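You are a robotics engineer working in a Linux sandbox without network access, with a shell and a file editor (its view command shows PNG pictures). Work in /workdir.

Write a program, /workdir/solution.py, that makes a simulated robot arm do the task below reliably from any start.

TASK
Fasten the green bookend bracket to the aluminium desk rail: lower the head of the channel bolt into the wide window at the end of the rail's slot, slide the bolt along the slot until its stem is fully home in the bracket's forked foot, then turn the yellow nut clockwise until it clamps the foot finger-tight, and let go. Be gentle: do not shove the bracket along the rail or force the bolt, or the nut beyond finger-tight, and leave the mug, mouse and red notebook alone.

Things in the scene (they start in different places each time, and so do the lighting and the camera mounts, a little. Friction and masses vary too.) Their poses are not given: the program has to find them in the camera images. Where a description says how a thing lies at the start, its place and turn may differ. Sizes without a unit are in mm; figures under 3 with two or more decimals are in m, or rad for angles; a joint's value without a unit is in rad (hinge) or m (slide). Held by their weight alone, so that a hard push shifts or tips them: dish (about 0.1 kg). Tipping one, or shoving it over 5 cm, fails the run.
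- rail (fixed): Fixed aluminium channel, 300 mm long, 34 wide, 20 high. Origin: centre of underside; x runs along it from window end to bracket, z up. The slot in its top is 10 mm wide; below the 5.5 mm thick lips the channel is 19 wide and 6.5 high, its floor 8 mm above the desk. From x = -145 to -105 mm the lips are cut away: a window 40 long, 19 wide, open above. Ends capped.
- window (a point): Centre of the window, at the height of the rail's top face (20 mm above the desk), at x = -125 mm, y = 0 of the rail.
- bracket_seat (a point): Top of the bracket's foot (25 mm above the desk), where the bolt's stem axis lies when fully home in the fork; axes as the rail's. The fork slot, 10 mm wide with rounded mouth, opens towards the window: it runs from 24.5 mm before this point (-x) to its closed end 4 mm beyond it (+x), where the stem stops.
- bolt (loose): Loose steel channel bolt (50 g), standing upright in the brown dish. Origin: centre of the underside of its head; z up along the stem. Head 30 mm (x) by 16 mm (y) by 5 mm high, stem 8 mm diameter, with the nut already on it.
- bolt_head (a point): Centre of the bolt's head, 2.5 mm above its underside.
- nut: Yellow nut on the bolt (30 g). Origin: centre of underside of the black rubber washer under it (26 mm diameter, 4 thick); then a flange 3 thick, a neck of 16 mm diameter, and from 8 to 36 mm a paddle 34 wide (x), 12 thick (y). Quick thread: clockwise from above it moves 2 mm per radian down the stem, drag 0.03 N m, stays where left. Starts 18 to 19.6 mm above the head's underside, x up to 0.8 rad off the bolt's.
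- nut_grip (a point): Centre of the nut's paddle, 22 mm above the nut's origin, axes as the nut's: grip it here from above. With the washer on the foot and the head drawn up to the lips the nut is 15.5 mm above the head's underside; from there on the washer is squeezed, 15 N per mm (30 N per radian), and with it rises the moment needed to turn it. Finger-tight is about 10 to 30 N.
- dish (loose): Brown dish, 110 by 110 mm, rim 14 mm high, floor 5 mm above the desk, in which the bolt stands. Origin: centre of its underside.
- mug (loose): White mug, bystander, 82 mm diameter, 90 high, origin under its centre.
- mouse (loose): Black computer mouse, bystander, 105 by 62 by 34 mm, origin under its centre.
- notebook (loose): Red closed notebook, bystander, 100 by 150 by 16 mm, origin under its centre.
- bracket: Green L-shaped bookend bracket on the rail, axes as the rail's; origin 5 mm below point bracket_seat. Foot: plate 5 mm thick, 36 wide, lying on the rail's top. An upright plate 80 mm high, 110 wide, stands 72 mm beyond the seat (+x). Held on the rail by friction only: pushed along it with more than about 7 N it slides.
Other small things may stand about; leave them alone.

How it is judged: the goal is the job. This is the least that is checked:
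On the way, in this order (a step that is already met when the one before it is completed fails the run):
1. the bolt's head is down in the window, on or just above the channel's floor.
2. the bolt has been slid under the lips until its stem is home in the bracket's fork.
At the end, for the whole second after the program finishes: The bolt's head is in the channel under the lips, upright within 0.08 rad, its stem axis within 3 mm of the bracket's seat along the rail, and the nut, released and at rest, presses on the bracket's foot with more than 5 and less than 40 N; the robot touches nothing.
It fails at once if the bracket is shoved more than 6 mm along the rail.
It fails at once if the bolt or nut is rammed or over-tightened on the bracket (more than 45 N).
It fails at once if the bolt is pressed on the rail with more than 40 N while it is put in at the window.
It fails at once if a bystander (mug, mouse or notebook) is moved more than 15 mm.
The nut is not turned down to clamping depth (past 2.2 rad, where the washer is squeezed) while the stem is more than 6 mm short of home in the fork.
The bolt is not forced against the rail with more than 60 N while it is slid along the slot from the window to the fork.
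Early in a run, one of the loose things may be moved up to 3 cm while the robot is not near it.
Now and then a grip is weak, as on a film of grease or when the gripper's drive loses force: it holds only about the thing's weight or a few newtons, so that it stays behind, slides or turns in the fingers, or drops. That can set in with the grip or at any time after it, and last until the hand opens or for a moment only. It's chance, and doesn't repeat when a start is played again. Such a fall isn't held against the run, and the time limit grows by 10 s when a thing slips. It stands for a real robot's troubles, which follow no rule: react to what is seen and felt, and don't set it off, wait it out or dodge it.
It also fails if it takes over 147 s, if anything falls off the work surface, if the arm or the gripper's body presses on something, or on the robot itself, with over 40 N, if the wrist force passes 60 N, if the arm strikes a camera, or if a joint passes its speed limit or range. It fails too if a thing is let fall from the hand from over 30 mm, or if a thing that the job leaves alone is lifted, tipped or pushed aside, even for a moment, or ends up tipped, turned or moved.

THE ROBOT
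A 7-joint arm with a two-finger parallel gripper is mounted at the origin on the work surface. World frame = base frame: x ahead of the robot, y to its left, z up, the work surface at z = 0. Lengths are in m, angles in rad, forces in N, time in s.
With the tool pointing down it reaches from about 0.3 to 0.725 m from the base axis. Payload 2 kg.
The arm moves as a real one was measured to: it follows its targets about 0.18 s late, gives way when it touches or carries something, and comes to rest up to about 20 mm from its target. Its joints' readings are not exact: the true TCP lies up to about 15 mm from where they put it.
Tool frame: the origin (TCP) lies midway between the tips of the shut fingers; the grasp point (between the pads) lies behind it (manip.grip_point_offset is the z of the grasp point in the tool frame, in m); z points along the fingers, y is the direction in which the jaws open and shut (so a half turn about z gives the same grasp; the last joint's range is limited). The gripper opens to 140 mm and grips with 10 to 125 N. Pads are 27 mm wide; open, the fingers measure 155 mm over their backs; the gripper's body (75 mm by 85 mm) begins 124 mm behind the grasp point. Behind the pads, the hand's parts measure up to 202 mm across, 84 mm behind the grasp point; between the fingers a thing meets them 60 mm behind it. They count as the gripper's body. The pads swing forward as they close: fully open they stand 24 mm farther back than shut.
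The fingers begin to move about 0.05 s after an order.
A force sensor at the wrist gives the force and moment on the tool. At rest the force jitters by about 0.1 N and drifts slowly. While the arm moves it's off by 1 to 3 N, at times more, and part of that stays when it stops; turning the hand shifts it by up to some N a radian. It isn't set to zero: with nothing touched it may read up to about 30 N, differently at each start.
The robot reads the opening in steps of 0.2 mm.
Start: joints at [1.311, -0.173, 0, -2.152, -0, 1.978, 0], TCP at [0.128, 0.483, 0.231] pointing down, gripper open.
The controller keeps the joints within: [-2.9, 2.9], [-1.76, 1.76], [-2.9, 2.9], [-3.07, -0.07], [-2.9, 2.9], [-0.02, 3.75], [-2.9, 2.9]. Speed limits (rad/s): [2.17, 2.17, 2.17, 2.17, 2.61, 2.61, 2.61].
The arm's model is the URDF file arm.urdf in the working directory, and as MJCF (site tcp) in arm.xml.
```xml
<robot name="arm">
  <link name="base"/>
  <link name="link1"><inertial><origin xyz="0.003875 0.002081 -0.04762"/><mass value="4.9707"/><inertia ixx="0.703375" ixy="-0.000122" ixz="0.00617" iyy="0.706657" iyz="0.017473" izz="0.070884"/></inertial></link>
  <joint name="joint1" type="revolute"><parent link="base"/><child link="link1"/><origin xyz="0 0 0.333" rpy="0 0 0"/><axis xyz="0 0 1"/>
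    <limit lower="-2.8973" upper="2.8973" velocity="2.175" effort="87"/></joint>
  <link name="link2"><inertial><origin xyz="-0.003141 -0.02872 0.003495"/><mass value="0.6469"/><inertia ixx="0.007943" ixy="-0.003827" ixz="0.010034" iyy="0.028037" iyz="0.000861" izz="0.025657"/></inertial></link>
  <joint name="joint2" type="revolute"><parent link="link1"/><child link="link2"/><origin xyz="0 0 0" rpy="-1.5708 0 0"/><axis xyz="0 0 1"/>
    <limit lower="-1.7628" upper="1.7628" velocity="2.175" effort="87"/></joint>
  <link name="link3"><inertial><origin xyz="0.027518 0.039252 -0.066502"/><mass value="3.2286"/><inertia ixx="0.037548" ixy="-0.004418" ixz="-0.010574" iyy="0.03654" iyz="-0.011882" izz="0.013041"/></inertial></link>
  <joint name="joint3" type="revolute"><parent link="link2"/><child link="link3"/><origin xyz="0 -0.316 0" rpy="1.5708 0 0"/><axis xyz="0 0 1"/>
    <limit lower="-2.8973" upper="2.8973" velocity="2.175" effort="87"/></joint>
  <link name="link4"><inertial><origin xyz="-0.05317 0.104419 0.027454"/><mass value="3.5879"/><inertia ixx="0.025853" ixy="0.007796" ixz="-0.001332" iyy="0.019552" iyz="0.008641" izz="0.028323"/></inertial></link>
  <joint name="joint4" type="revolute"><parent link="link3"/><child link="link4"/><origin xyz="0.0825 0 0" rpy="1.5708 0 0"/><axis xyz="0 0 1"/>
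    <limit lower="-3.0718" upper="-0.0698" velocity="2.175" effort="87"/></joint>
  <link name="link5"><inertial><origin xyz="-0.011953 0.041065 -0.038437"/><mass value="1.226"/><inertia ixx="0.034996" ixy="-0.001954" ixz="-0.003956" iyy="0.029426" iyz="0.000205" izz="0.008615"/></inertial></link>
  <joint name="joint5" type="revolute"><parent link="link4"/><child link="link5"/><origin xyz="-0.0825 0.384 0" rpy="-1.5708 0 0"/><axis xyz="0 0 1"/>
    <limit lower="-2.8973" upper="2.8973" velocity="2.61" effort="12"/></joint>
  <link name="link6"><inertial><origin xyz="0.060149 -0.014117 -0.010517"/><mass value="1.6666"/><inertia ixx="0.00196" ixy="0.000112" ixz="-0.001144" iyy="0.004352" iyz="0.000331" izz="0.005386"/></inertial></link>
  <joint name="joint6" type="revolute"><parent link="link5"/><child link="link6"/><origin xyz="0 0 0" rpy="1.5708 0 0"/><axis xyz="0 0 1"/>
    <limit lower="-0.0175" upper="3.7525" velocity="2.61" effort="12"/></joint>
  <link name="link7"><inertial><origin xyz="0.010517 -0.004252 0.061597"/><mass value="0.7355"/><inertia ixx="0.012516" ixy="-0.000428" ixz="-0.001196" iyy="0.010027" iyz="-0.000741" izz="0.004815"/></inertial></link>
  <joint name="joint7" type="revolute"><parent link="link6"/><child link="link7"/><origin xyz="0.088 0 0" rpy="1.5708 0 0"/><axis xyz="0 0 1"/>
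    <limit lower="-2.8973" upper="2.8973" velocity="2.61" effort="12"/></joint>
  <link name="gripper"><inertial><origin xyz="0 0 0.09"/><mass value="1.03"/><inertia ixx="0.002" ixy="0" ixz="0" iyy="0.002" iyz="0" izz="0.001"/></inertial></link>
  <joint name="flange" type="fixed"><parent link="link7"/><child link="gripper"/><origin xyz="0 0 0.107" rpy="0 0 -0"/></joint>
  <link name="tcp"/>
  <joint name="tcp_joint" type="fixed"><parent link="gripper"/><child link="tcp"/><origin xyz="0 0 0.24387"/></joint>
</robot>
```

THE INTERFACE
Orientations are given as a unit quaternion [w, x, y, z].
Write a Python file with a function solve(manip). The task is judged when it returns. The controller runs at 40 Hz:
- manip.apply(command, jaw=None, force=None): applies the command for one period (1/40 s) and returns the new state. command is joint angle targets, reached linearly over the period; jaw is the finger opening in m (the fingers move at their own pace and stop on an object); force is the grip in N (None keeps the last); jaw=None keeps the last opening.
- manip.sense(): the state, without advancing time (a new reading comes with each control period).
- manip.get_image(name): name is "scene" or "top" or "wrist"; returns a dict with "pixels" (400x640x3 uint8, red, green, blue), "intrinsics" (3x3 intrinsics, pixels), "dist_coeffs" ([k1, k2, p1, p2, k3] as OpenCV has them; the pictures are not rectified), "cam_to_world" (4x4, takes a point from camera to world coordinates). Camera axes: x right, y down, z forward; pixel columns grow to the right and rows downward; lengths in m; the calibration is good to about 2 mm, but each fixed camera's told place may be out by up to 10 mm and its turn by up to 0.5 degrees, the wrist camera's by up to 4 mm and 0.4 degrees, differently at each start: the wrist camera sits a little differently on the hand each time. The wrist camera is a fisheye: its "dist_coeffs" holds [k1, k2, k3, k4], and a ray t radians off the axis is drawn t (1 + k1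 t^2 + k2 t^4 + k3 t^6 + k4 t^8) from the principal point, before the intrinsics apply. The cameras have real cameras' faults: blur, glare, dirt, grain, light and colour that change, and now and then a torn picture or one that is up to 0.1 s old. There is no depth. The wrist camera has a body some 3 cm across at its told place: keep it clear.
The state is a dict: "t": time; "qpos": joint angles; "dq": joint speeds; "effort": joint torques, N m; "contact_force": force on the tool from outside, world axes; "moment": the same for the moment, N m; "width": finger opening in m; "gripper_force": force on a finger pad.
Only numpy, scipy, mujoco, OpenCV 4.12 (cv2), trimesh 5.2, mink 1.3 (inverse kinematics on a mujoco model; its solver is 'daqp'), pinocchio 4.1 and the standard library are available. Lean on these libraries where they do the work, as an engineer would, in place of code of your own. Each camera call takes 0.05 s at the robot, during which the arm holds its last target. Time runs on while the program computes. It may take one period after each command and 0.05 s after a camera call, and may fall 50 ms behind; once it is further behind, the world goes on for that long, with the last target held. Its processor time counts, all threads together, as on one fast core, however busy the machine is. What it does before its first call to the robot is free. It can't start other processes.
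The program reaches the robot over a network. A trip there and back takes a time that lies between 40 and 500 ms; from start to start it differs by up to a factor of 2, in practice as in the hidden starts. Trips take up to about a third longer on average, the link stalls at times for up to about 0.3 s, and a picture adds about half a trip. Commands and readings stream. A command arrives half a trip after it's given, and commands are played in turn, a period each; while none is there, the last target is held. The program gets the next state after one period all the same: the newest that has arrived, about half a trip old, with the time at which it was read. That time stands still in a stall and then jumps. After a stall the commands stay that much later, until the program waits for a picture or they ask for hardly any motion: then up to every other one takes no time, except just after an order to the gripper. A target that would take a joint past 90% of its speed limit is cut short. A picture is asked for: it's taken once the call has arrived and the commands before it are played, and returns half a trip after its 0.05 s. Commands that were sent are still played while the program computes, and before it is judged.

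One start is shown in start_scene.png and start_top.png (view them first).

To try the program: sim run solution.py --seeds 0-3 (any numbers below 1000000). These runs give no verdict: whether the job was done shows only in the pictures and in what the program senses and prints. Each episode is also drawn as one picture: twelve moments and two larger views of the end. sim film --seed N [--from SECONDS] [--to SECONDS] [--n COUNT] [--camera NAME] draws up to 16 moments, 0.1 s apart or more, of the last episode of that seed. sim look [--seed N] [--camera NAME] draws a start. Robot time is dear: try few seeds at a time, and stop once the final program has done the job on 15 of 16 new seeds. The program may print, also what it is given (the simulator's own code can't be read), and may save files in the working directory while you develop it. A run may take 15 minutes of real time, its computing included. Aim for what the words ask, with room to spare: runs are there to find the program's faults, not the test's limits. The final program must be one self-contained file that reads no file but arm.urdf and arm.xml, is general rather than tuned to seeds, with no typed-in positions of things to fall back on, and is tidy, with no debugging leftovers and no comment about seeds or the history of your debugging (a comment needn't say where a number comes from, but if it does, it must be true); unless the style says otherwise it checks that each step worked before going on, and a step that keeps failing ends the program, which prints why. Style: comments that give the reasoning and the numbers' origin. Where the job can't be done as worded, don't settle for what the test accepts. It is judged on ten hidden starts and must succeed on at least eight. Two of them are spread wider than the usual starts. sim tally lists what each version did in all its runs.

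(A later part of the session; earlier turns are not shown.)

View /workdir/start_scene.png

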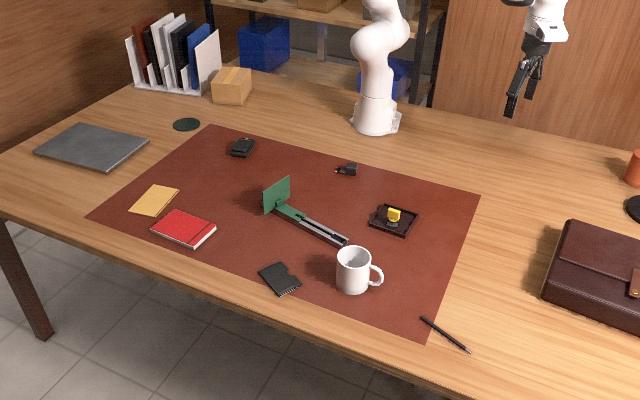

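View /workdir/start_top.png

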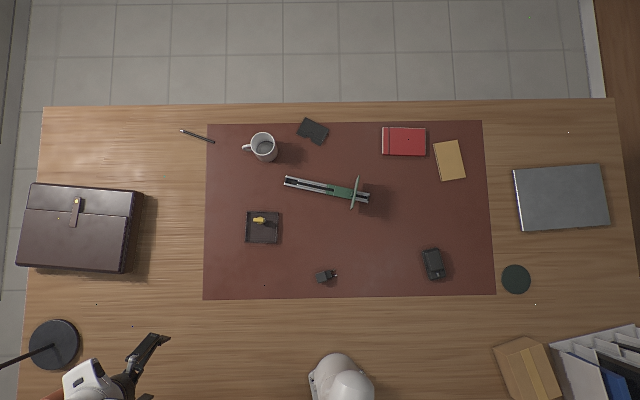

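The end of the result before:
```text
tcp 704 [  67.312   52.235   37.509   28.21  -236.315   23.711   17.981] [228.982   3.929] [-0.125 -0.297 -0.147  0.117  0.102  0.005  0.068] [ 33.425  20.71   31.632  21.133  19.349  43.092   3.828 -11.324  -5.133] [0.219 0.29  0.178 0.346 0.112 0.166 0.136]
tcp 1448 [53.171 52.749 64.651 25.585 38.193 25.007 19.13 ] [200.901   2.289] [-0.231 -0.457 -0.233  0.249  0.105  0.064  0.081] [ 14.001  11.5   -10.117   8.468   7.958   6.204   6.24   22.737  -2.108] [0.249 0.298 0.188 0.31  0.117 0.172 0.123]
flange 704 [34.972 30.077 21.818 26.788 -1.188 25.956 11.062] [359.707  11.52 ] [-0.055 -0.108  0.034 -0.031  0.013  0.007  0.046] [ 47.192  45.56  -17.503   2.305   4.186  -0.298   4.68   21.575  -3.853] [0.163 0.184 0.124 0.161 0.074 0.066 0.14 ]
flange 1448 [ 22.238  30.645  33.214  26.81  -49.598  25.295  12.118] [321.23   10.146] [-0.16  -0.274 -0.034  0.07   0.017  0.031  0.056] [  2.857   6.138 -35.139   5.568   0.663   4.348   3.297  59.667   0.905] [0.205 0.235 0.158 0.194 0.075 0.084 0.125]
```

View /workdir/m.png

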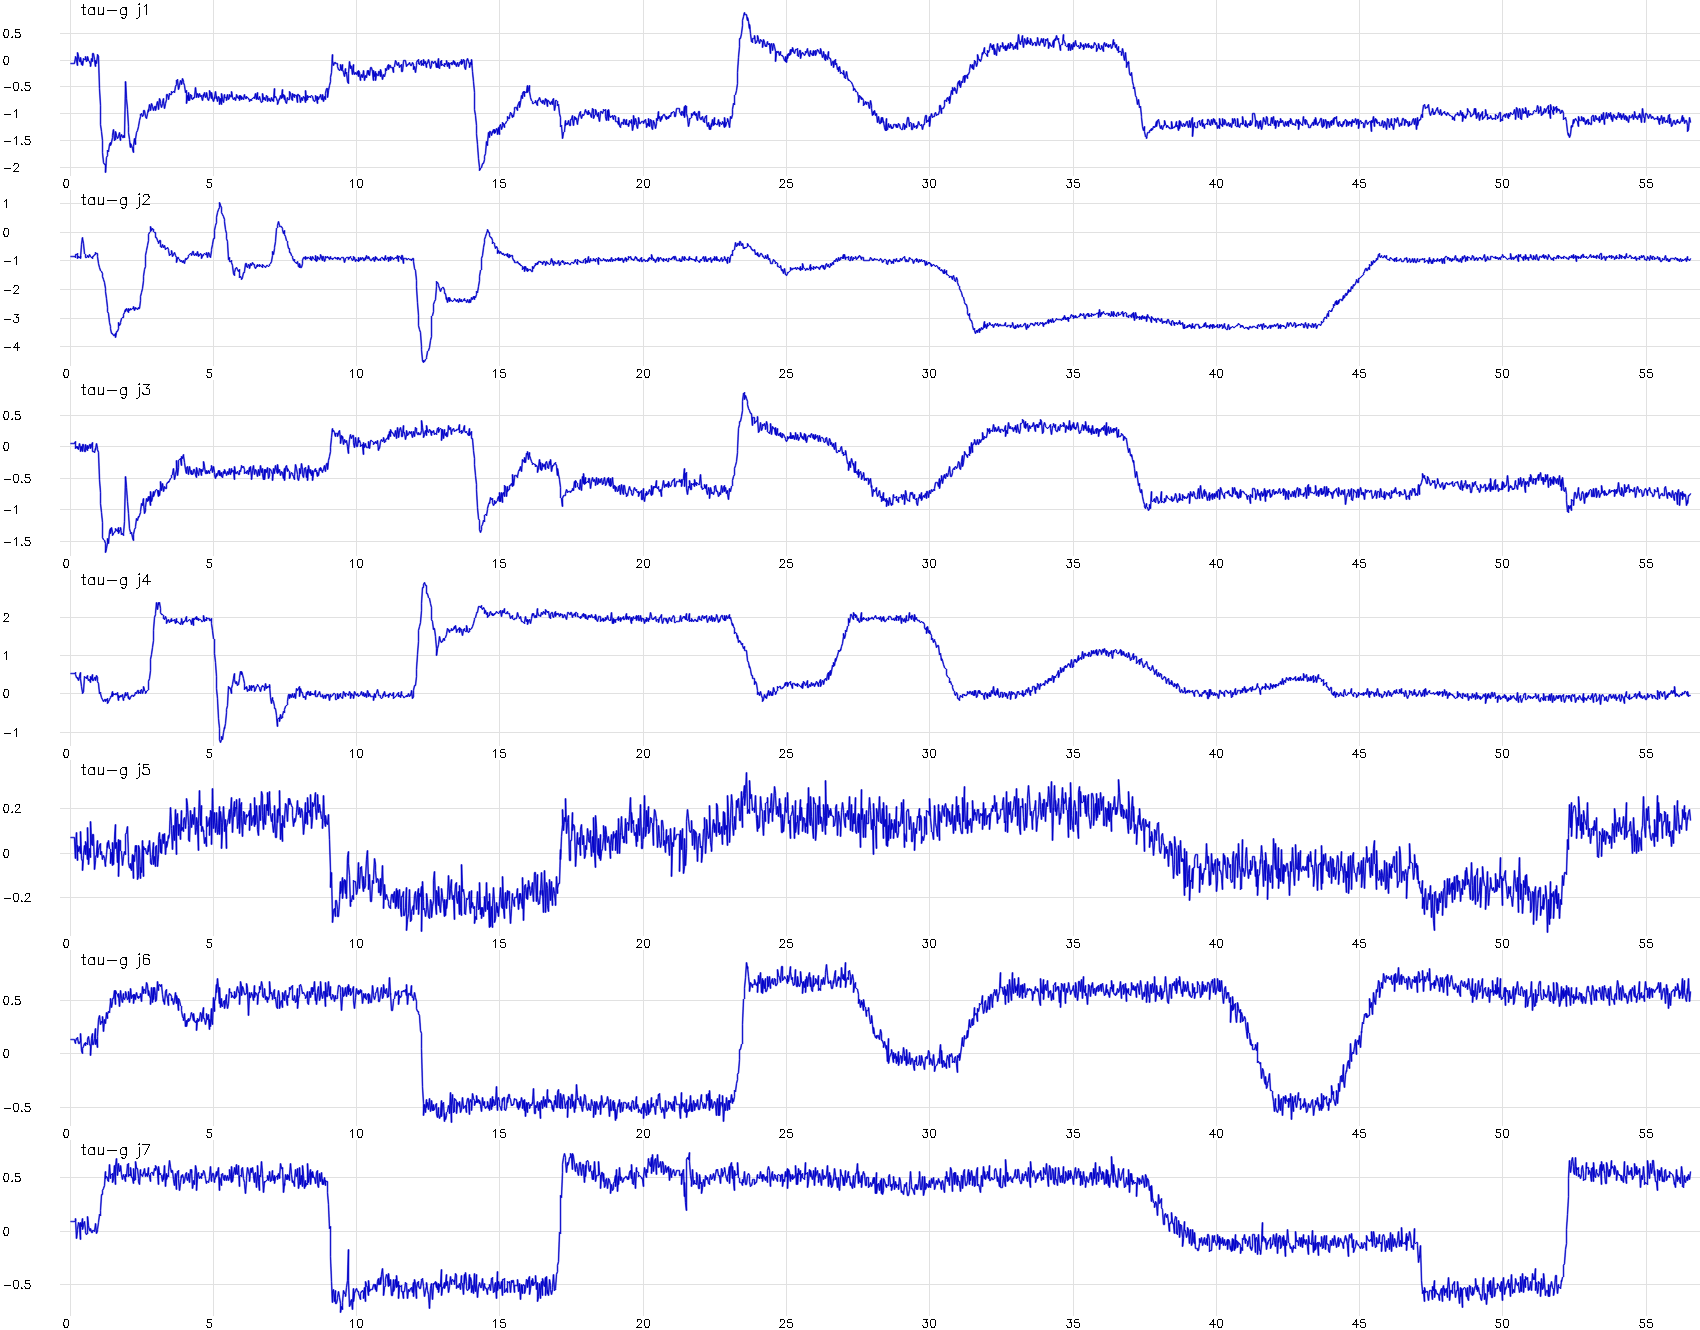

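```bash
cd /workdir && cat > dev/v4.py <<'EOF'
exec(open('dev/v3.py').read().split("plot([")[0])
keep=np.r_[True,np.diff(t)>0]
for lag in (0.33,0.36,0.39,0.42,0.45):
    # command k takes effect at about t[k]+lag
    ts=t.copy();br=np.r_[0,np.where(np.diff(t)>0.4)[0]+1,len(t)]
    for a,b in zip(br[:-1],br[1:]):
        k=np.arange(b-a)/40;ts[a:b]=k+np.median(t[a:b]-k)
    ci=np.array([np.interp(t,ts+lag,c[:,j]) for j in range(7)]).T;e=ci-q
    for nm,sel in (('static',np.abs(dq).max(1)<0.004),('slow',np.abs(dq).max(1)<0.1),('all',t>0)):
        A=[];b=[]
        for i in np.where(sel&(t>3))[0]:
            Jp,Jr=JF[i,:3],JF[i,3:]
            A.append(np.c_[np.diag(e[i]),Jp.T@Jp@e[i],Jr.T@Jr@e[i],np.eye(7),-np.diag(dq[i]),-Jp.T@Jp@dq[i],-Jr.T@Jr@dq[i]]);b.append(r[i])
        A=np.vstack(A);b=np.hstack(b)
        if nm=='static':A=A[:,:16]
        x=np.linalg.lstsq(A,b,rcond=None)[0]
        print(lag,nm,sel.sum(),x[:7],x[7:9],x[9:16],x[16:],(A@x-b).reshape(-1,7).std(0))
Kq=np.diag([40,30,50,25,35,25,10.]);Kx=np.diag([400,400,400,15,15,15.])
Dq=np.diag([4,6,5,5,3,2,1.]);Dx=np.diag([37,37,37,2,2,2.])
ci=np.array([np.interp(t,ts+.37,c[:,j]) for j in range(7)]).T;e=ci-q
p=np.array([(Kq+J.T@Kx@J)@ei-(Dq+J.T@Dx@J)@v for J,ei,v in zip(JF,e,dq)])
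plot([('j%d'%(j+1),[(t,r[:,j]),(t,np.clip(p[:,j],-5,3)),(t,np.clip(dq[:,j]*100,-.3,.3))]) for j in range(7)])
EOF
python3 dev/v4.py
```

View /workdir/m.png

```text
0.33 static 718 [ 40.642  29.611  46.671  27.309 -17.245  25.869  10.801] [344.48   11.105] [-0.056 -0.166 -0.023  0.002  0.013  0.018  0.05 ] [] [0.153 0.232 0.123 0.194 0.078 0.07  0.158]
0.33 slow 1462 [ 24.841  30.976  58.716  27.068 -59.938  25.002  11.744] [307.191   9.906] [-0.173 -0.327 -0.088  0.101  0.017  0.039  0.06 ] [  1.714   6.549 -26.961   5.663   1.649   4.597   3.621  60.909   0.601] [0.208 0.264 0.162 0.218 0.078 0.09  0.14 ]
0.33 all 2255 [  8.933  29.568  71.717  24.94  -16.82   26.778  10.146] [303.298   5.61 ] [-0.29  -0.371 -0.132  0.1    0.026  0.071  0.073] [ 3.183  6.583 37.5    7.48   5.176  5.331  2.299 60.147  1.32 ] [0.238 0.277 0.211 0.244 0.101 0.098 0.218]
0.36 static 718 [38.335 29.011 44.32  26.878 -8.375 25.586 10.855] [370.284  12.773] [-0.033 -0.075  0.011 -0.07   0.007 -0.005  0.04 ] [] [0.116 0.166 0.094 0.143 0.066 0.061 0.115]
0.36 slow 1462 [ 26.638  29.677  51.801  26.789 -36.98   25.104  11.518] [344.207  11.85 ] [-0.117 -0.191 -0.033  0.001  0.011  0.01   0.049] [  2.367   5.982 -22.353   5.816   0.174   4.177   3.409  61.558   0.996] [0.162 0.198 0.128 0.167 0.067 0.073 0.106]
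0.36 all 2255 [14.249 28.962 71.491 25.092 10.706 26.676 10.491] [338.938   8.114] [-0.214 -0.24  -0.085  0.012  0.021  0.039  0.059] [ 3.894  6.25  26.332  7.12   1.819  4.659  2.092 59.095  1.769] [0.198 0.216 0.18  0.191 0.087 0.079 0.185]
0.39 static 718 [36.808 28.697 43.51  26.564 -2.484 25.326 10.675] [387.416  13.966] [-0.018 -0.015  0.032 -0.118  0.003 -0.022  0.034] [] [0.087 0.107 0.072 0.098 0.058 0.057 0.08 ]
0.39 slow 1462 [ 29.139  28.757  46.932  26.488 -14.976  25.08   11.01 ] [373.903  13.466] [-0.069 -0.08   0.01  -0.08   0.006 -0.013  0.04 ] [  3.151   5.584 -16.621   5.877  -1.156   3.62    2.88   57.919   1.324] [0.118 0.133 0.096 0.117 0.059 0.063 0.077]
0.39 all 2255 [19.668 28.451 74.717 25.173 42.31  26.372 10.34 ] [368.657  10.478] [-0.145 -0.128 -0.049 -0.064  0.015  0.01   0.047] [ 4.325  5.912 13.415  6.641 -0.149  3.898  1.753 54.824  2.038] [0.163 0.161 0.151 0.142 0.076 0.066 0.156]
0.42 static 718 [36.096 28.656 44.118 26.351  4.145 25.144 10.404] [396.566  14.658] [-0.01   0.018  0.041 -0.144  0.001 -0.031  0.031] [] [0.067 0.066 0.061 0.068 0.055 0.056 0.061]
0.42 slow 1462 [32.187 28.377 44.711 26.195  5.148 25.031 10.459] [393.667  14.557] [-0.032 -0.003  0.036 -0.134  0.003 -0.029  0.035] [  3.903   5.363 -10.391   5.801  -2.053   2.957   2.18   50.069   1.543] [0.081 0.083 0.07  0.078 0.056 0.058 0.06 ]
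0.42 all 2255 [23.455 28.381 81.914 25.118 71.389 26.158  9.961] [388.824  12.035] [-0.097 -0.049 -0.034 -0.115  0.011 -0.009  0.04 ] [ 4.211  5.591 -0.194  6.025 -0.2    3.12   1.378 47.316  2.015] [0.141 0.122 0.133 0.108 0.071 0.059 0.141]
0.45 static 718 [36.028 28.792 45.858 26.22  11.976 25.036 10.13 ] [399.602  14.96 ] [-0.009  0.03   0.04  -0.154 -0.    -0.034  0.032] [] [0.059 0.066 0.06  0.065 0.055 0.056 0.061]
0.45 slow 1462 [35.363 28.535 45.184 25.938 22.051 25.006 10.038] [403.065  15.082] [-0.009  0.038  0.046 -0.161  0.002 -0.036  0.033] [ 4.394  5.259 -4.294  5.56  -2.452  2.209  1.434 38.854  1.647] [0.061 0.078 0.06  0.075 0.056 0.057 0.06 ]
0.45 all 2255 [24.603 28.864 92.033 24.912 91.808 26.192  9.641] [398.232  12.496] [-0.078 -0.006 -0.038 -0.136  0.01  -0.015  0.038] [  3.583   5.242 -12.694   5.284   1.269   2.352   1.031  37.253   1.725] [0.142 0.118 0.132 0.107 0.071 0.056 0.143]
```

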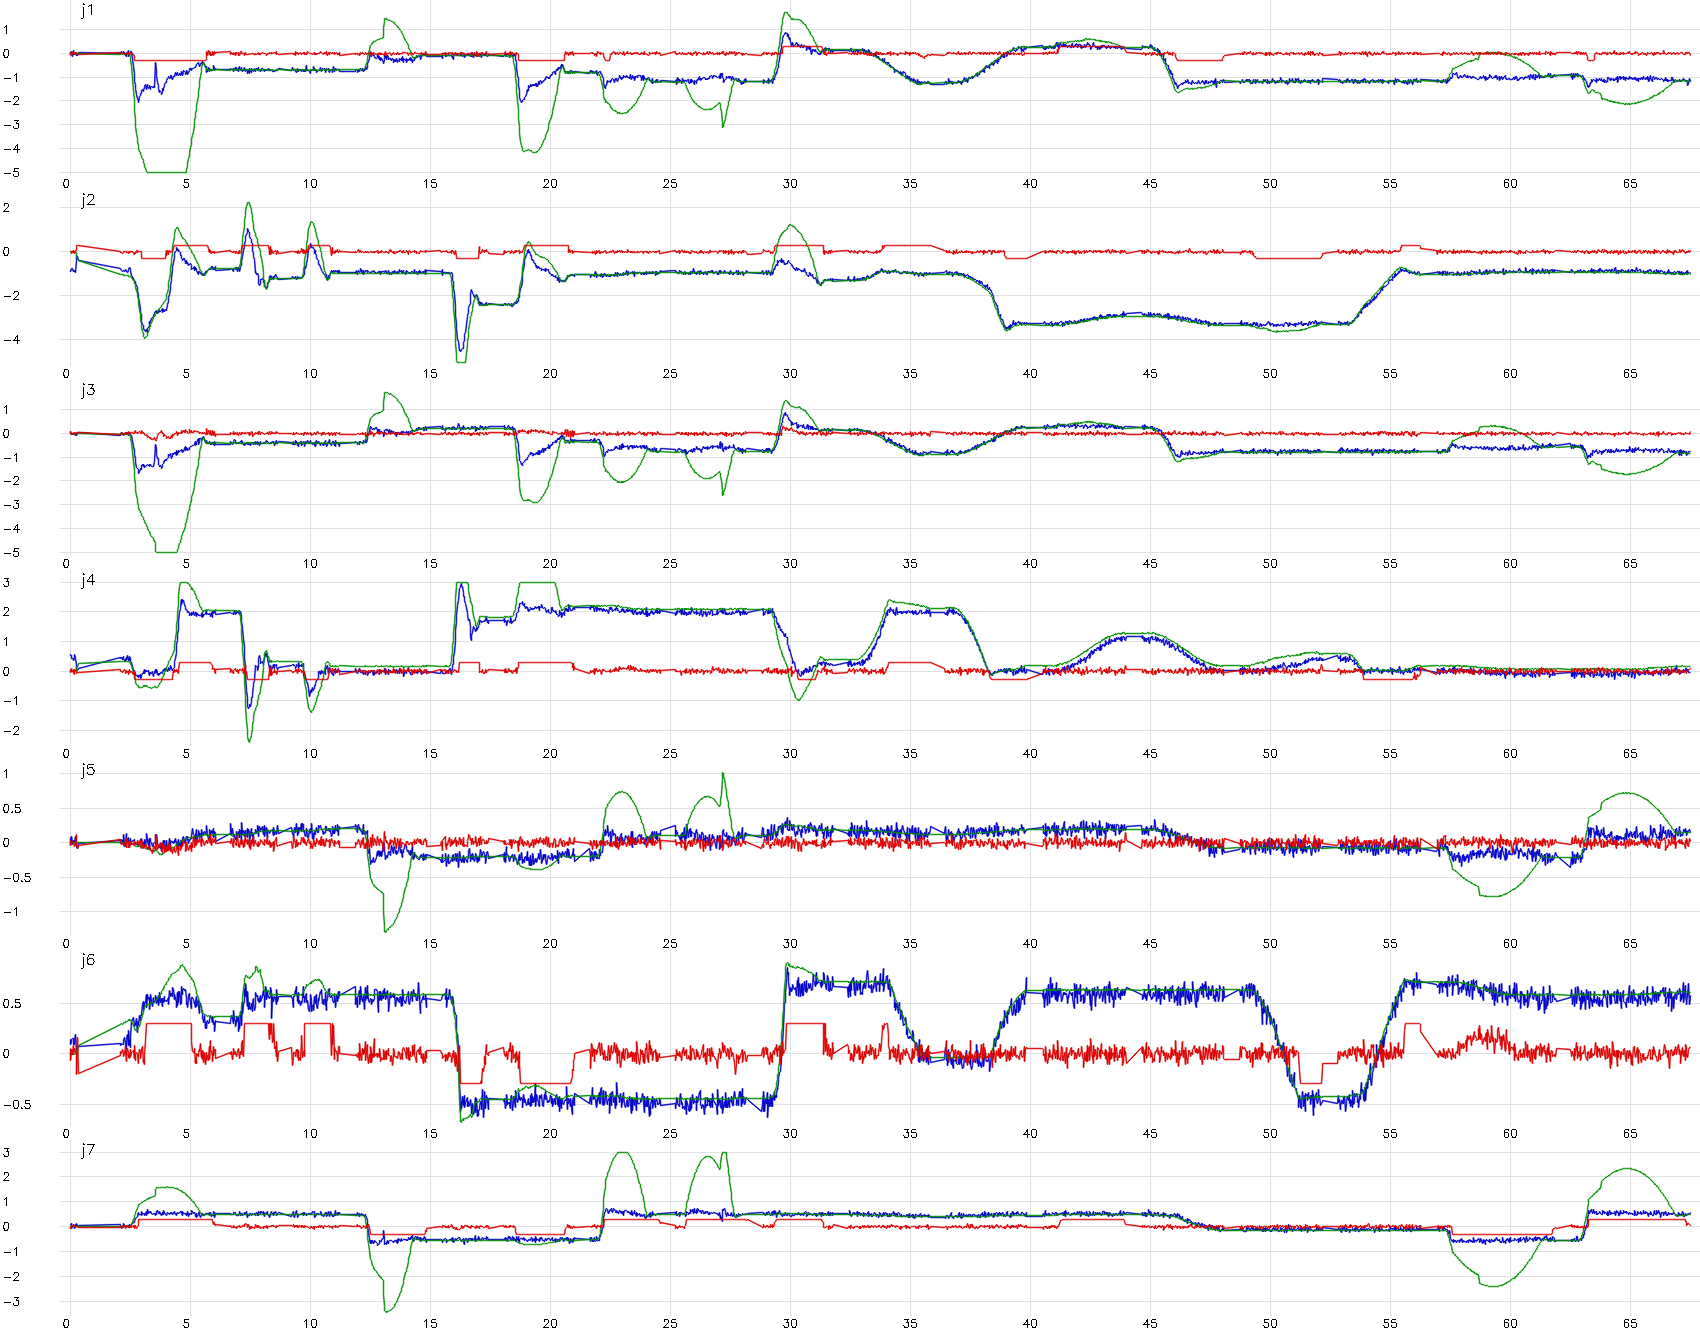

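```bash
cd /workdir && cat > dev/v5.py <<'EOF'
import pickle,cv2,numpy as np,sys
sys.path.insert(0,'dev');from probe1 import fk
np.set_printoptions(precision=4,suppress=True,linewidth=160)
log,ims=pickle.load(open('dev/p1.pkl','rb'))
D={t:im['pixels'][...,::-1] for t,n,im,s in ims if n=='wrist'}
for t,n,im,s in ims:
    if n=='wrist':X=np.linalg.inv(fk(s['qpos']))@im['cam_to_world'];print(t,X[:3,3]*1e3,X[:3,2])
def cr(t,u,v,w,h,f):return cv2.resize((255*(D[t][v-h:v+h,u-w:u+w]/255.)**.7).astype(np.uint8),None,fx=f,fy=f,interpolation=cv2.INTER_CUBIC)
a=np.hstack([cr('nut80',280,255,50,50,4),cr('nut80r',265,205,50,50,4),cr('raillow',110,140,50,50,4),cr('rail+',445,295,50,50,4)])
b=cr('rail0',205,215,200,90,4)
c=np.hstack([cr('rail-',280,180,50,60,4),cr('rail+',285,80,50,60,4),cr('nut80r',115,100,50,60,4),cr('closed',295,270,50,60,4)])
cv2.imwrite('m.png',np.vstack([a,b,c]))
EOF
python3 dev/v5.py
```

View /workdir/m.png

```text
start [ -78.1515  -12.1366 -222.9948] [ 0.2336 -0.0003  0.9723]
nut200 [ -78.1405  -12.1131 -222.988 ] [ 0.2336 -0.0002  0.9723]
nut120 [ -78.1518  -12.1291 -222.985 ] [ 0.2336 -0.0002  0.9723]
nut80 [ -78.1464  -12.1247 -223.0017] [ 0.2336 -0.0002  0.9723]
nut80r [ -78.151   -12.1255 -222.9919] [ 0.2336 -0.0003  0.9723]
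closed [ -78.1592  -12.1208 -223.0052] [ 0.2336 -0.0002  0.9723]
rail+ [ -78.1392  -12.1296 -222.9972] [ 0.2336 -0.0002  0.9723]
rail0 [ -78.1347  -12.107  -222.9862] [ 0.2336 -0.0003  0.9723]
rail- [ -78.1181  -12.1375 -223.0411] [ 0.2336 -0.0003  0.9723]
raillow [ -78.1401  -12.1189 -222.9889] [ 0.2336 -0.0002  0.9723]
ax0 [ -78.1538  -12.1255 -223.0067] [ 0.2336 -0.0002  0.9723]
back0 [ -78.1459  -12.1214 -222.9909] [ 0.2336 -0.0002  0.9723]
ax1 [ -78.1394  -12.1388 -223.0078] [ 0.2336 -0.0003  0.9723]
back1 [ -78.1559  -12.1306 -223.0056] [ 0.2336 -0.0003  0.9723]
ax2 [ -78.1057  -12.1537 -223.0076] [ 0.2336 -0.0003  0.9723]
back2 [ -78.1471  -12.1437 -223.0218] [ 0.2336 -0.0003  0.9723]
turn [ -78.1588  -12.1258 -222.9779] [ 0.2335 -0.0003  0.9723]
turnback [ -78.1303  -12.1326 -223.0156] [ 0.2336 -0.0003  0.9723]
```

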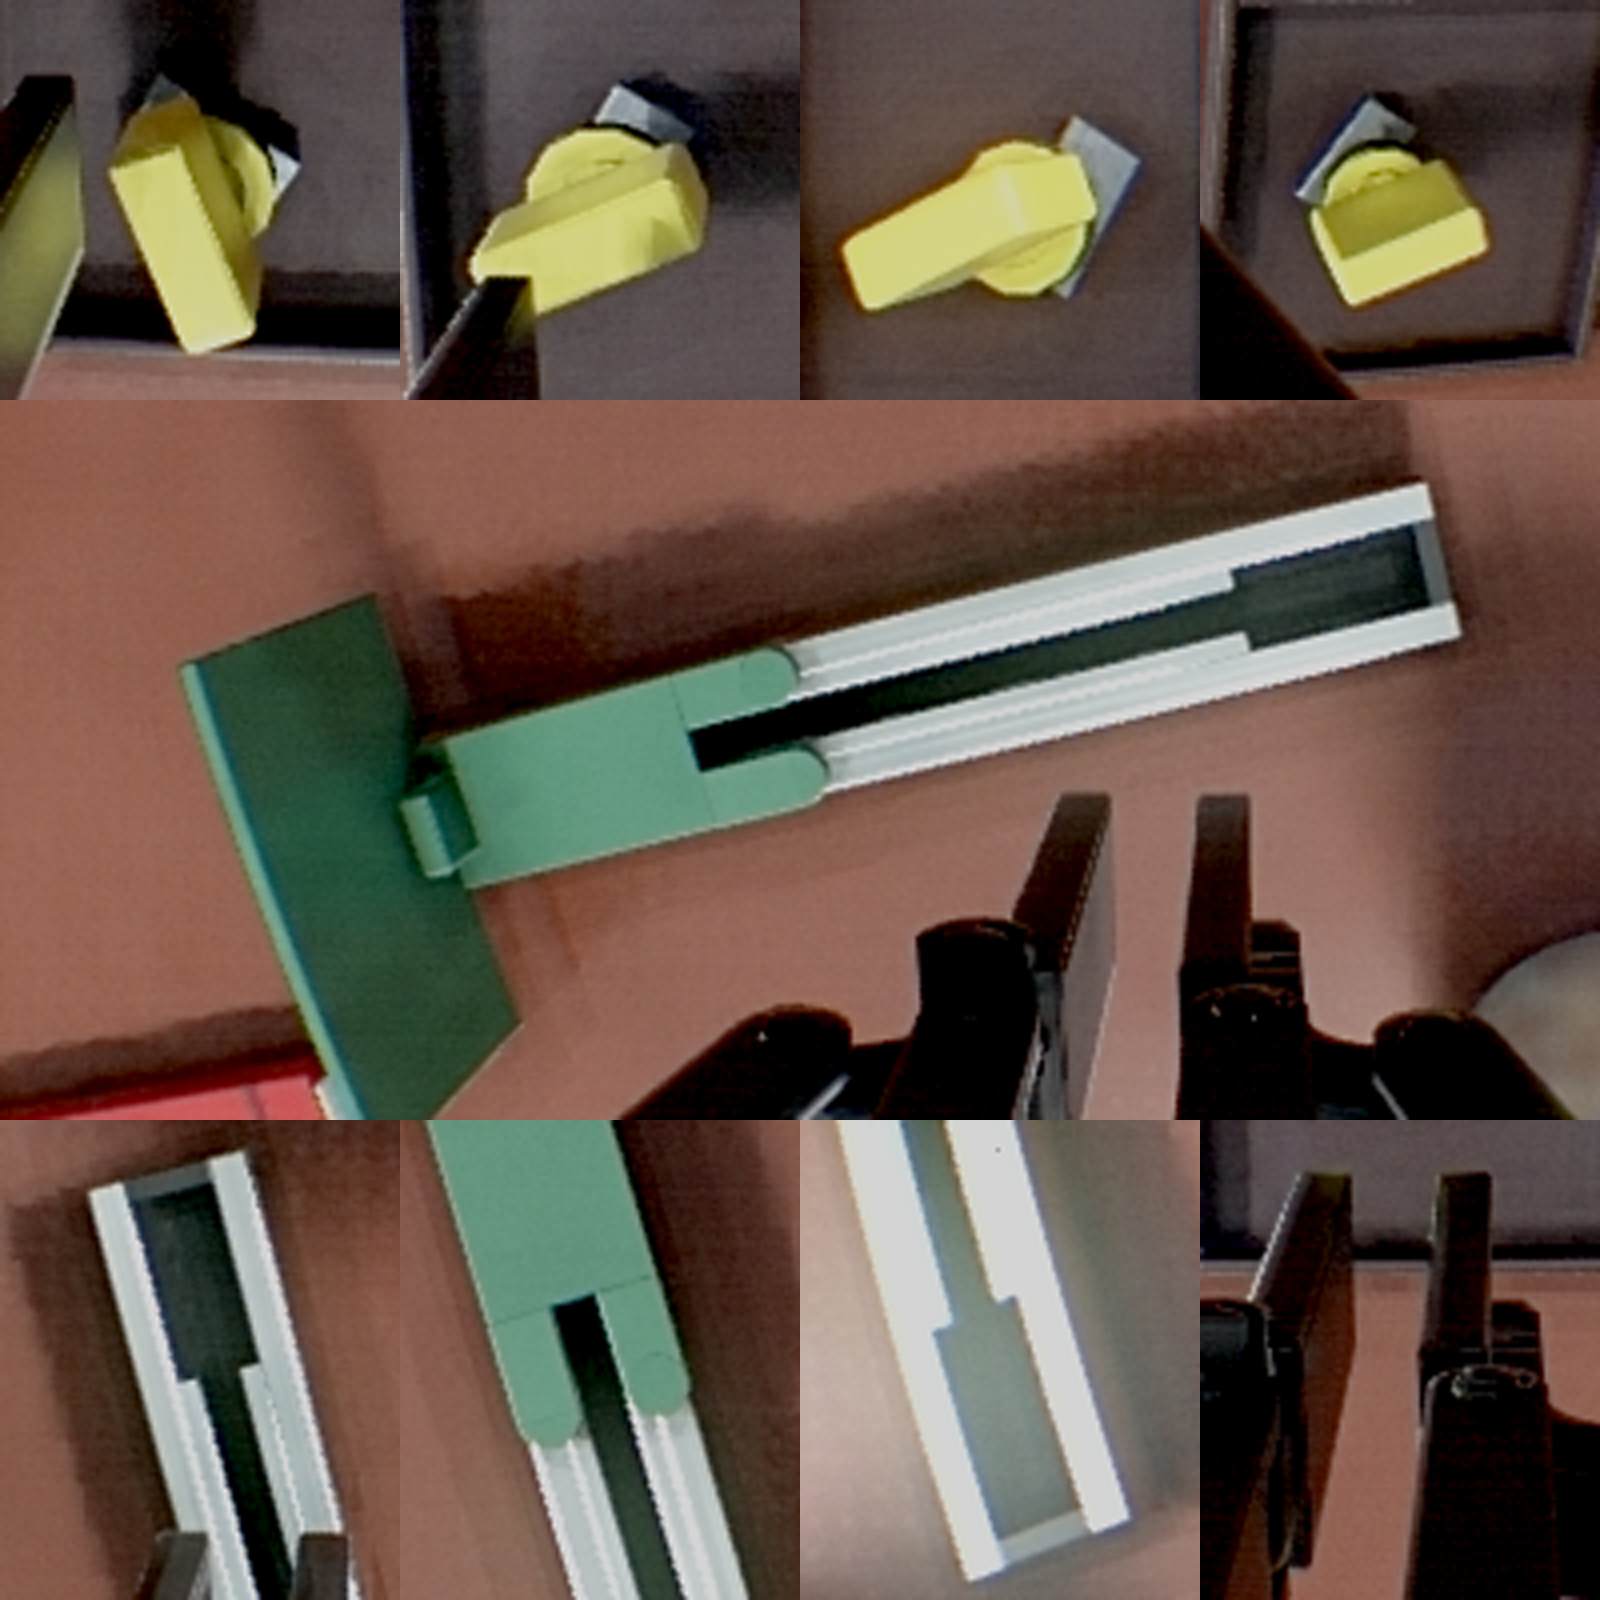

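```bash
cd /workdir && cat > dev/cal.py <<'EOF'
import pickle,cv2,numpy as np,sys
sys.path.insert(0,'dev');from probe1 import fk
from scipy.spatial.transform import Rotation as Rot
from scipy.optimize import least_squares
np.set_printoptions(precision=3,suppress=True,linewidth=160)
log,ims=pickle.load(open('dev/p1.pkl','rb'))
V={t:(im,s['qpos']) for t,n,im,s in ims if n=='wrist'}
def pose(v):
    T=np.eye(4);T[:3,:3]=Rot.from_rotvec(v[3:]).as_matrix();T[:3,3]=v[:3];return T
def proj(im,T,P):
    c=(P-T[:3,3])@T[:3,:3];return cv2.fisheye.distortPoints((c[:,:2]/c[:,2:])[None],im['intrinsics'],np.array(im['dist_coeffs'],float))[0]
def seg(a,b,z,step=3):
    a,b=np.array(a,float),np.array(b,float);L=np.linalg.norm(b-a);n=max(2,int(L/step));t=(b-a)/L
    u=np.linspace(1.2,L-1.2,n);return np.c_[a+u[:,None]*t,np.full(n,z),np.tile([t[1],-t[0],0],(n,1))]
half=[((-150,-17),(-30,-17)),((-30,-5),(-105,-5)),((-105,-5),(-105,-9.5)),((-105,-9.5),(-145,-9.5)),((-150,-9.5),(-150,-17))]
E=np.vstack([seg(a,b,20,3 if np.abs(np.subtract(a,b)).max()>10 else 1.5) for a,b in half]);E=np.vstack([E,E*[1,-1,1,1,-1,1]]);E[:,:3]/=1e3
def meas(im,T,W,R):
    P=E[:,:3]@W[:3,:3].T+W[:3,3];N=E[:,3:]@W[:3,:3].T;tg=np.cross(N,[0,0,1])
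    p=proj(im,T,P);t=proj(im,T,P+1e-3*tg)-p;t/=np.linalg.norm(t,axis=1)[:,None];n=np.c_[t[:,1],-t[:,0]]
    n*=np.sign(((proj(im,T,P+1e-3*N)-p)*n).sum(1))[:,None]
    s=np.arange(-R,R+.1,.5);g=cv2.GaussianBlur(im['pixels'][...,1].astype(np.float32),(0,0),.8)
    xy=(p[:,None]+s[None,:,None]*n[:,None]).astype(np.float32);pr=cv2.remap(g,xy[...,0],xy[...,1],cv2.INTER_CUBIC)
    d=pr[:,:-2]-pr[:,2:];k=d[:,1:-1].argmax(1)+1;i=np.arange(len(k));a,b,c=d[i,k-1],d[i,k],d[i,k+1]
    off=s[k+1]+.25*(a-c)/np.minimum(a-2*b+c,-1e-6)
    ok=(b>20)&(b>=a)&(b>=c)&(p[:,0]>3)&(p[:,0]<636)&(p[:,1]>3)&(p[:,1]<396)&~((p[:,1]>218)&(abs(p[:,0]-292)<35+1.2*np.maximum(p[:,1]-245,0)))
    v=T[:3,3]-P;ok&=(N*v).sum(1)/v[:,2]<0.08
    return E[ok,:3],(p+off[:,None]*n)[ok],n[ok]
def bp(im,uv,z):
    n=cv2.fisheye.undistortPoints(np.array([[uv]],float),im['intrinsics'],np.array(im['dist_coeffs'],float))[0,0]
    T=im['cam_to_world'];r=T[:3,:3]@np.r_[n,1];return T[:3,3]+r*(z-T[2,3])/r[2]
im=V['rail0'][0];a=bp(im,(366,164.5),.02);b=bp(im,(205,207),.02);yaw=np.arctan2(*(b-a)[1::-1]);c=a+.15*(b-a)/np.linalg.norm(b-a)
x=np.zeros(17);x[13:16]=c[0],c[1],yaw;x0=x.copy()
sig=np.r_[[.0023]*3,[.004]*3,[.007]*7,.03,.03,.1,1]
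def cam(x,k):
    im,q=V[k];return fk(q+x[6:13])@np.linalg.inv(fk(q))@im['cam_to_world']@pose(x[:6])
W=lambda x:pose(np.r_[x[13:15],0,0,0,x[15]])
def res(x,k,m):
    Wx=W(x);return ((proj(V[k][0],cam(x,k),m[0]@Wx[:3,:3].T+Wx[:3,3])-m[1])*m[2]).sum(1)+x[16]
keys=['rail0']
for add in [[],['rail+','turn'],['rail-','closed','nut80r'],['raillow','ax0','back0','ax1','back1','ax2','back2','turnback'],[]]:
    keys+=add
    for R in (8,5,3):
        M={k:meas(V[k][0],cam(x,k),W(x),R) for k in keys};M={k:m for k,m in M.items() if len(m[0])>5}
        r=least_squares(lambda x:np.r_[np.hstack([res(x,k,m) for k,m in M.items()]),(x-x0)/sig*.7],x,x_scale=sig,loss='soft_l1',f_scale=.7);x=r.x
    print(x[:3]*1e3,x[3:6]*1e3,x[6:13]*1e3,x[13:])
for k,m in M.items():
    r=res(x,k,m)
    A=np.c_[m[2]];sh=np.linalg.lstsq(A,np.clip(r,-1.5,1.5),rcond=None)[0]
    print(k,len(r),'med abs',np.median(abs(r)).round(2),'shift px',sh,'tcp err',(fk(V[k][1]+x[6:13])-fk(V[k][1]))[:3,3]*1e3)
EOF
python3 dev/cal.py
```

```text
[ 0.008 -0.088  0.525] [0.355 0.179 0.009] [ 0.107  4.333  0.27  -3.032  0.469 -1.021 -0.091] [ 0.64   0.012 -1.303  0.017]
[ 1.09  -1.909 -0.214] [1.228 4.219 0.053] [-0.085  3.718 -0.719 -5.04  16.195 -4.89  -1.403] [ 0.632  0.019 -1.312  0.369]
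[ 2.55  -0.907  0.132] [ 4.06   0.193 -2.746] [ -0.21    3.223   0.337  -7.108  20.943   0.067 -10.085] [ 0.634  0.022 -1.304  0.325]
[ 2.59  -1.132  0.272] [ 3.473  0.068 -2.801] [ -0.216   3.673   0.674  -6.45   20.727  -0.846 -10.116] [ 0.634  0.022 -1.303  0.31 ]
[ 2.589 -1.123  0.305] [ 3.527  0.068 -2.812] [ -0.22    3.664   0.755  -6.37   20.833  -0.881 -10.213] [ 0.634  0.022 -1.303  0.312]
rail0 94 med abs 0.13 shift px [0.001 0.003] tcp err [-4.816  5.169 -5.321]
rail+ 116 med abs 0.08 shift px [0.021 0.04 ] tcp err [-4.825  5.163 -5.317]
turn 88 med abs 0.12 shift px [-0.06 -0.  ] tcp err [-5.696  3.926 -5.179]
rail- 58 med abs 0.09 shift px [-0.017 -0.057] tcp err [-4.816  5.17  -5.32 ]
closed 88 med abs 0.12 shift px [-0.009  0.082] tcp err [-5.992  2.902 -4.828]
nut80r 85 med abs 0.1 shift px [-0.005 -0.106] tcp err [-6.184  1.955 -4.603]
raillow 12 med abs 0.1 shift px [-2.03 -6.35] tcp err [-5.677  3.973 -5.165]
ax0 20 med abs 0.14 shift px [-2.708 -8.54 ] tcp err [-5.643  3.985 -5.278]
back0 11 med abs 0.11 shift px [ -3.589 -11.6  ] tcp err [-5.695  3.969 -5.184]
back1 7 med abs 0.13 shift px [ -4.111 -12.48 ] tcp err [-5.728  3.921 -5.184]
ax2 9 med abs 0.07 shift px [1.432 4.233] tcp err [-5.597  4.002 -5.284]
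back2 8 med abs 0.04 shift px [3.087 9.284] tcp err [-5.703  3.94  -5.168]
turnback 9 med abs 0.05 shift px [1.17  3.919] tcp err [-5.693  3.935 -5.175]
```

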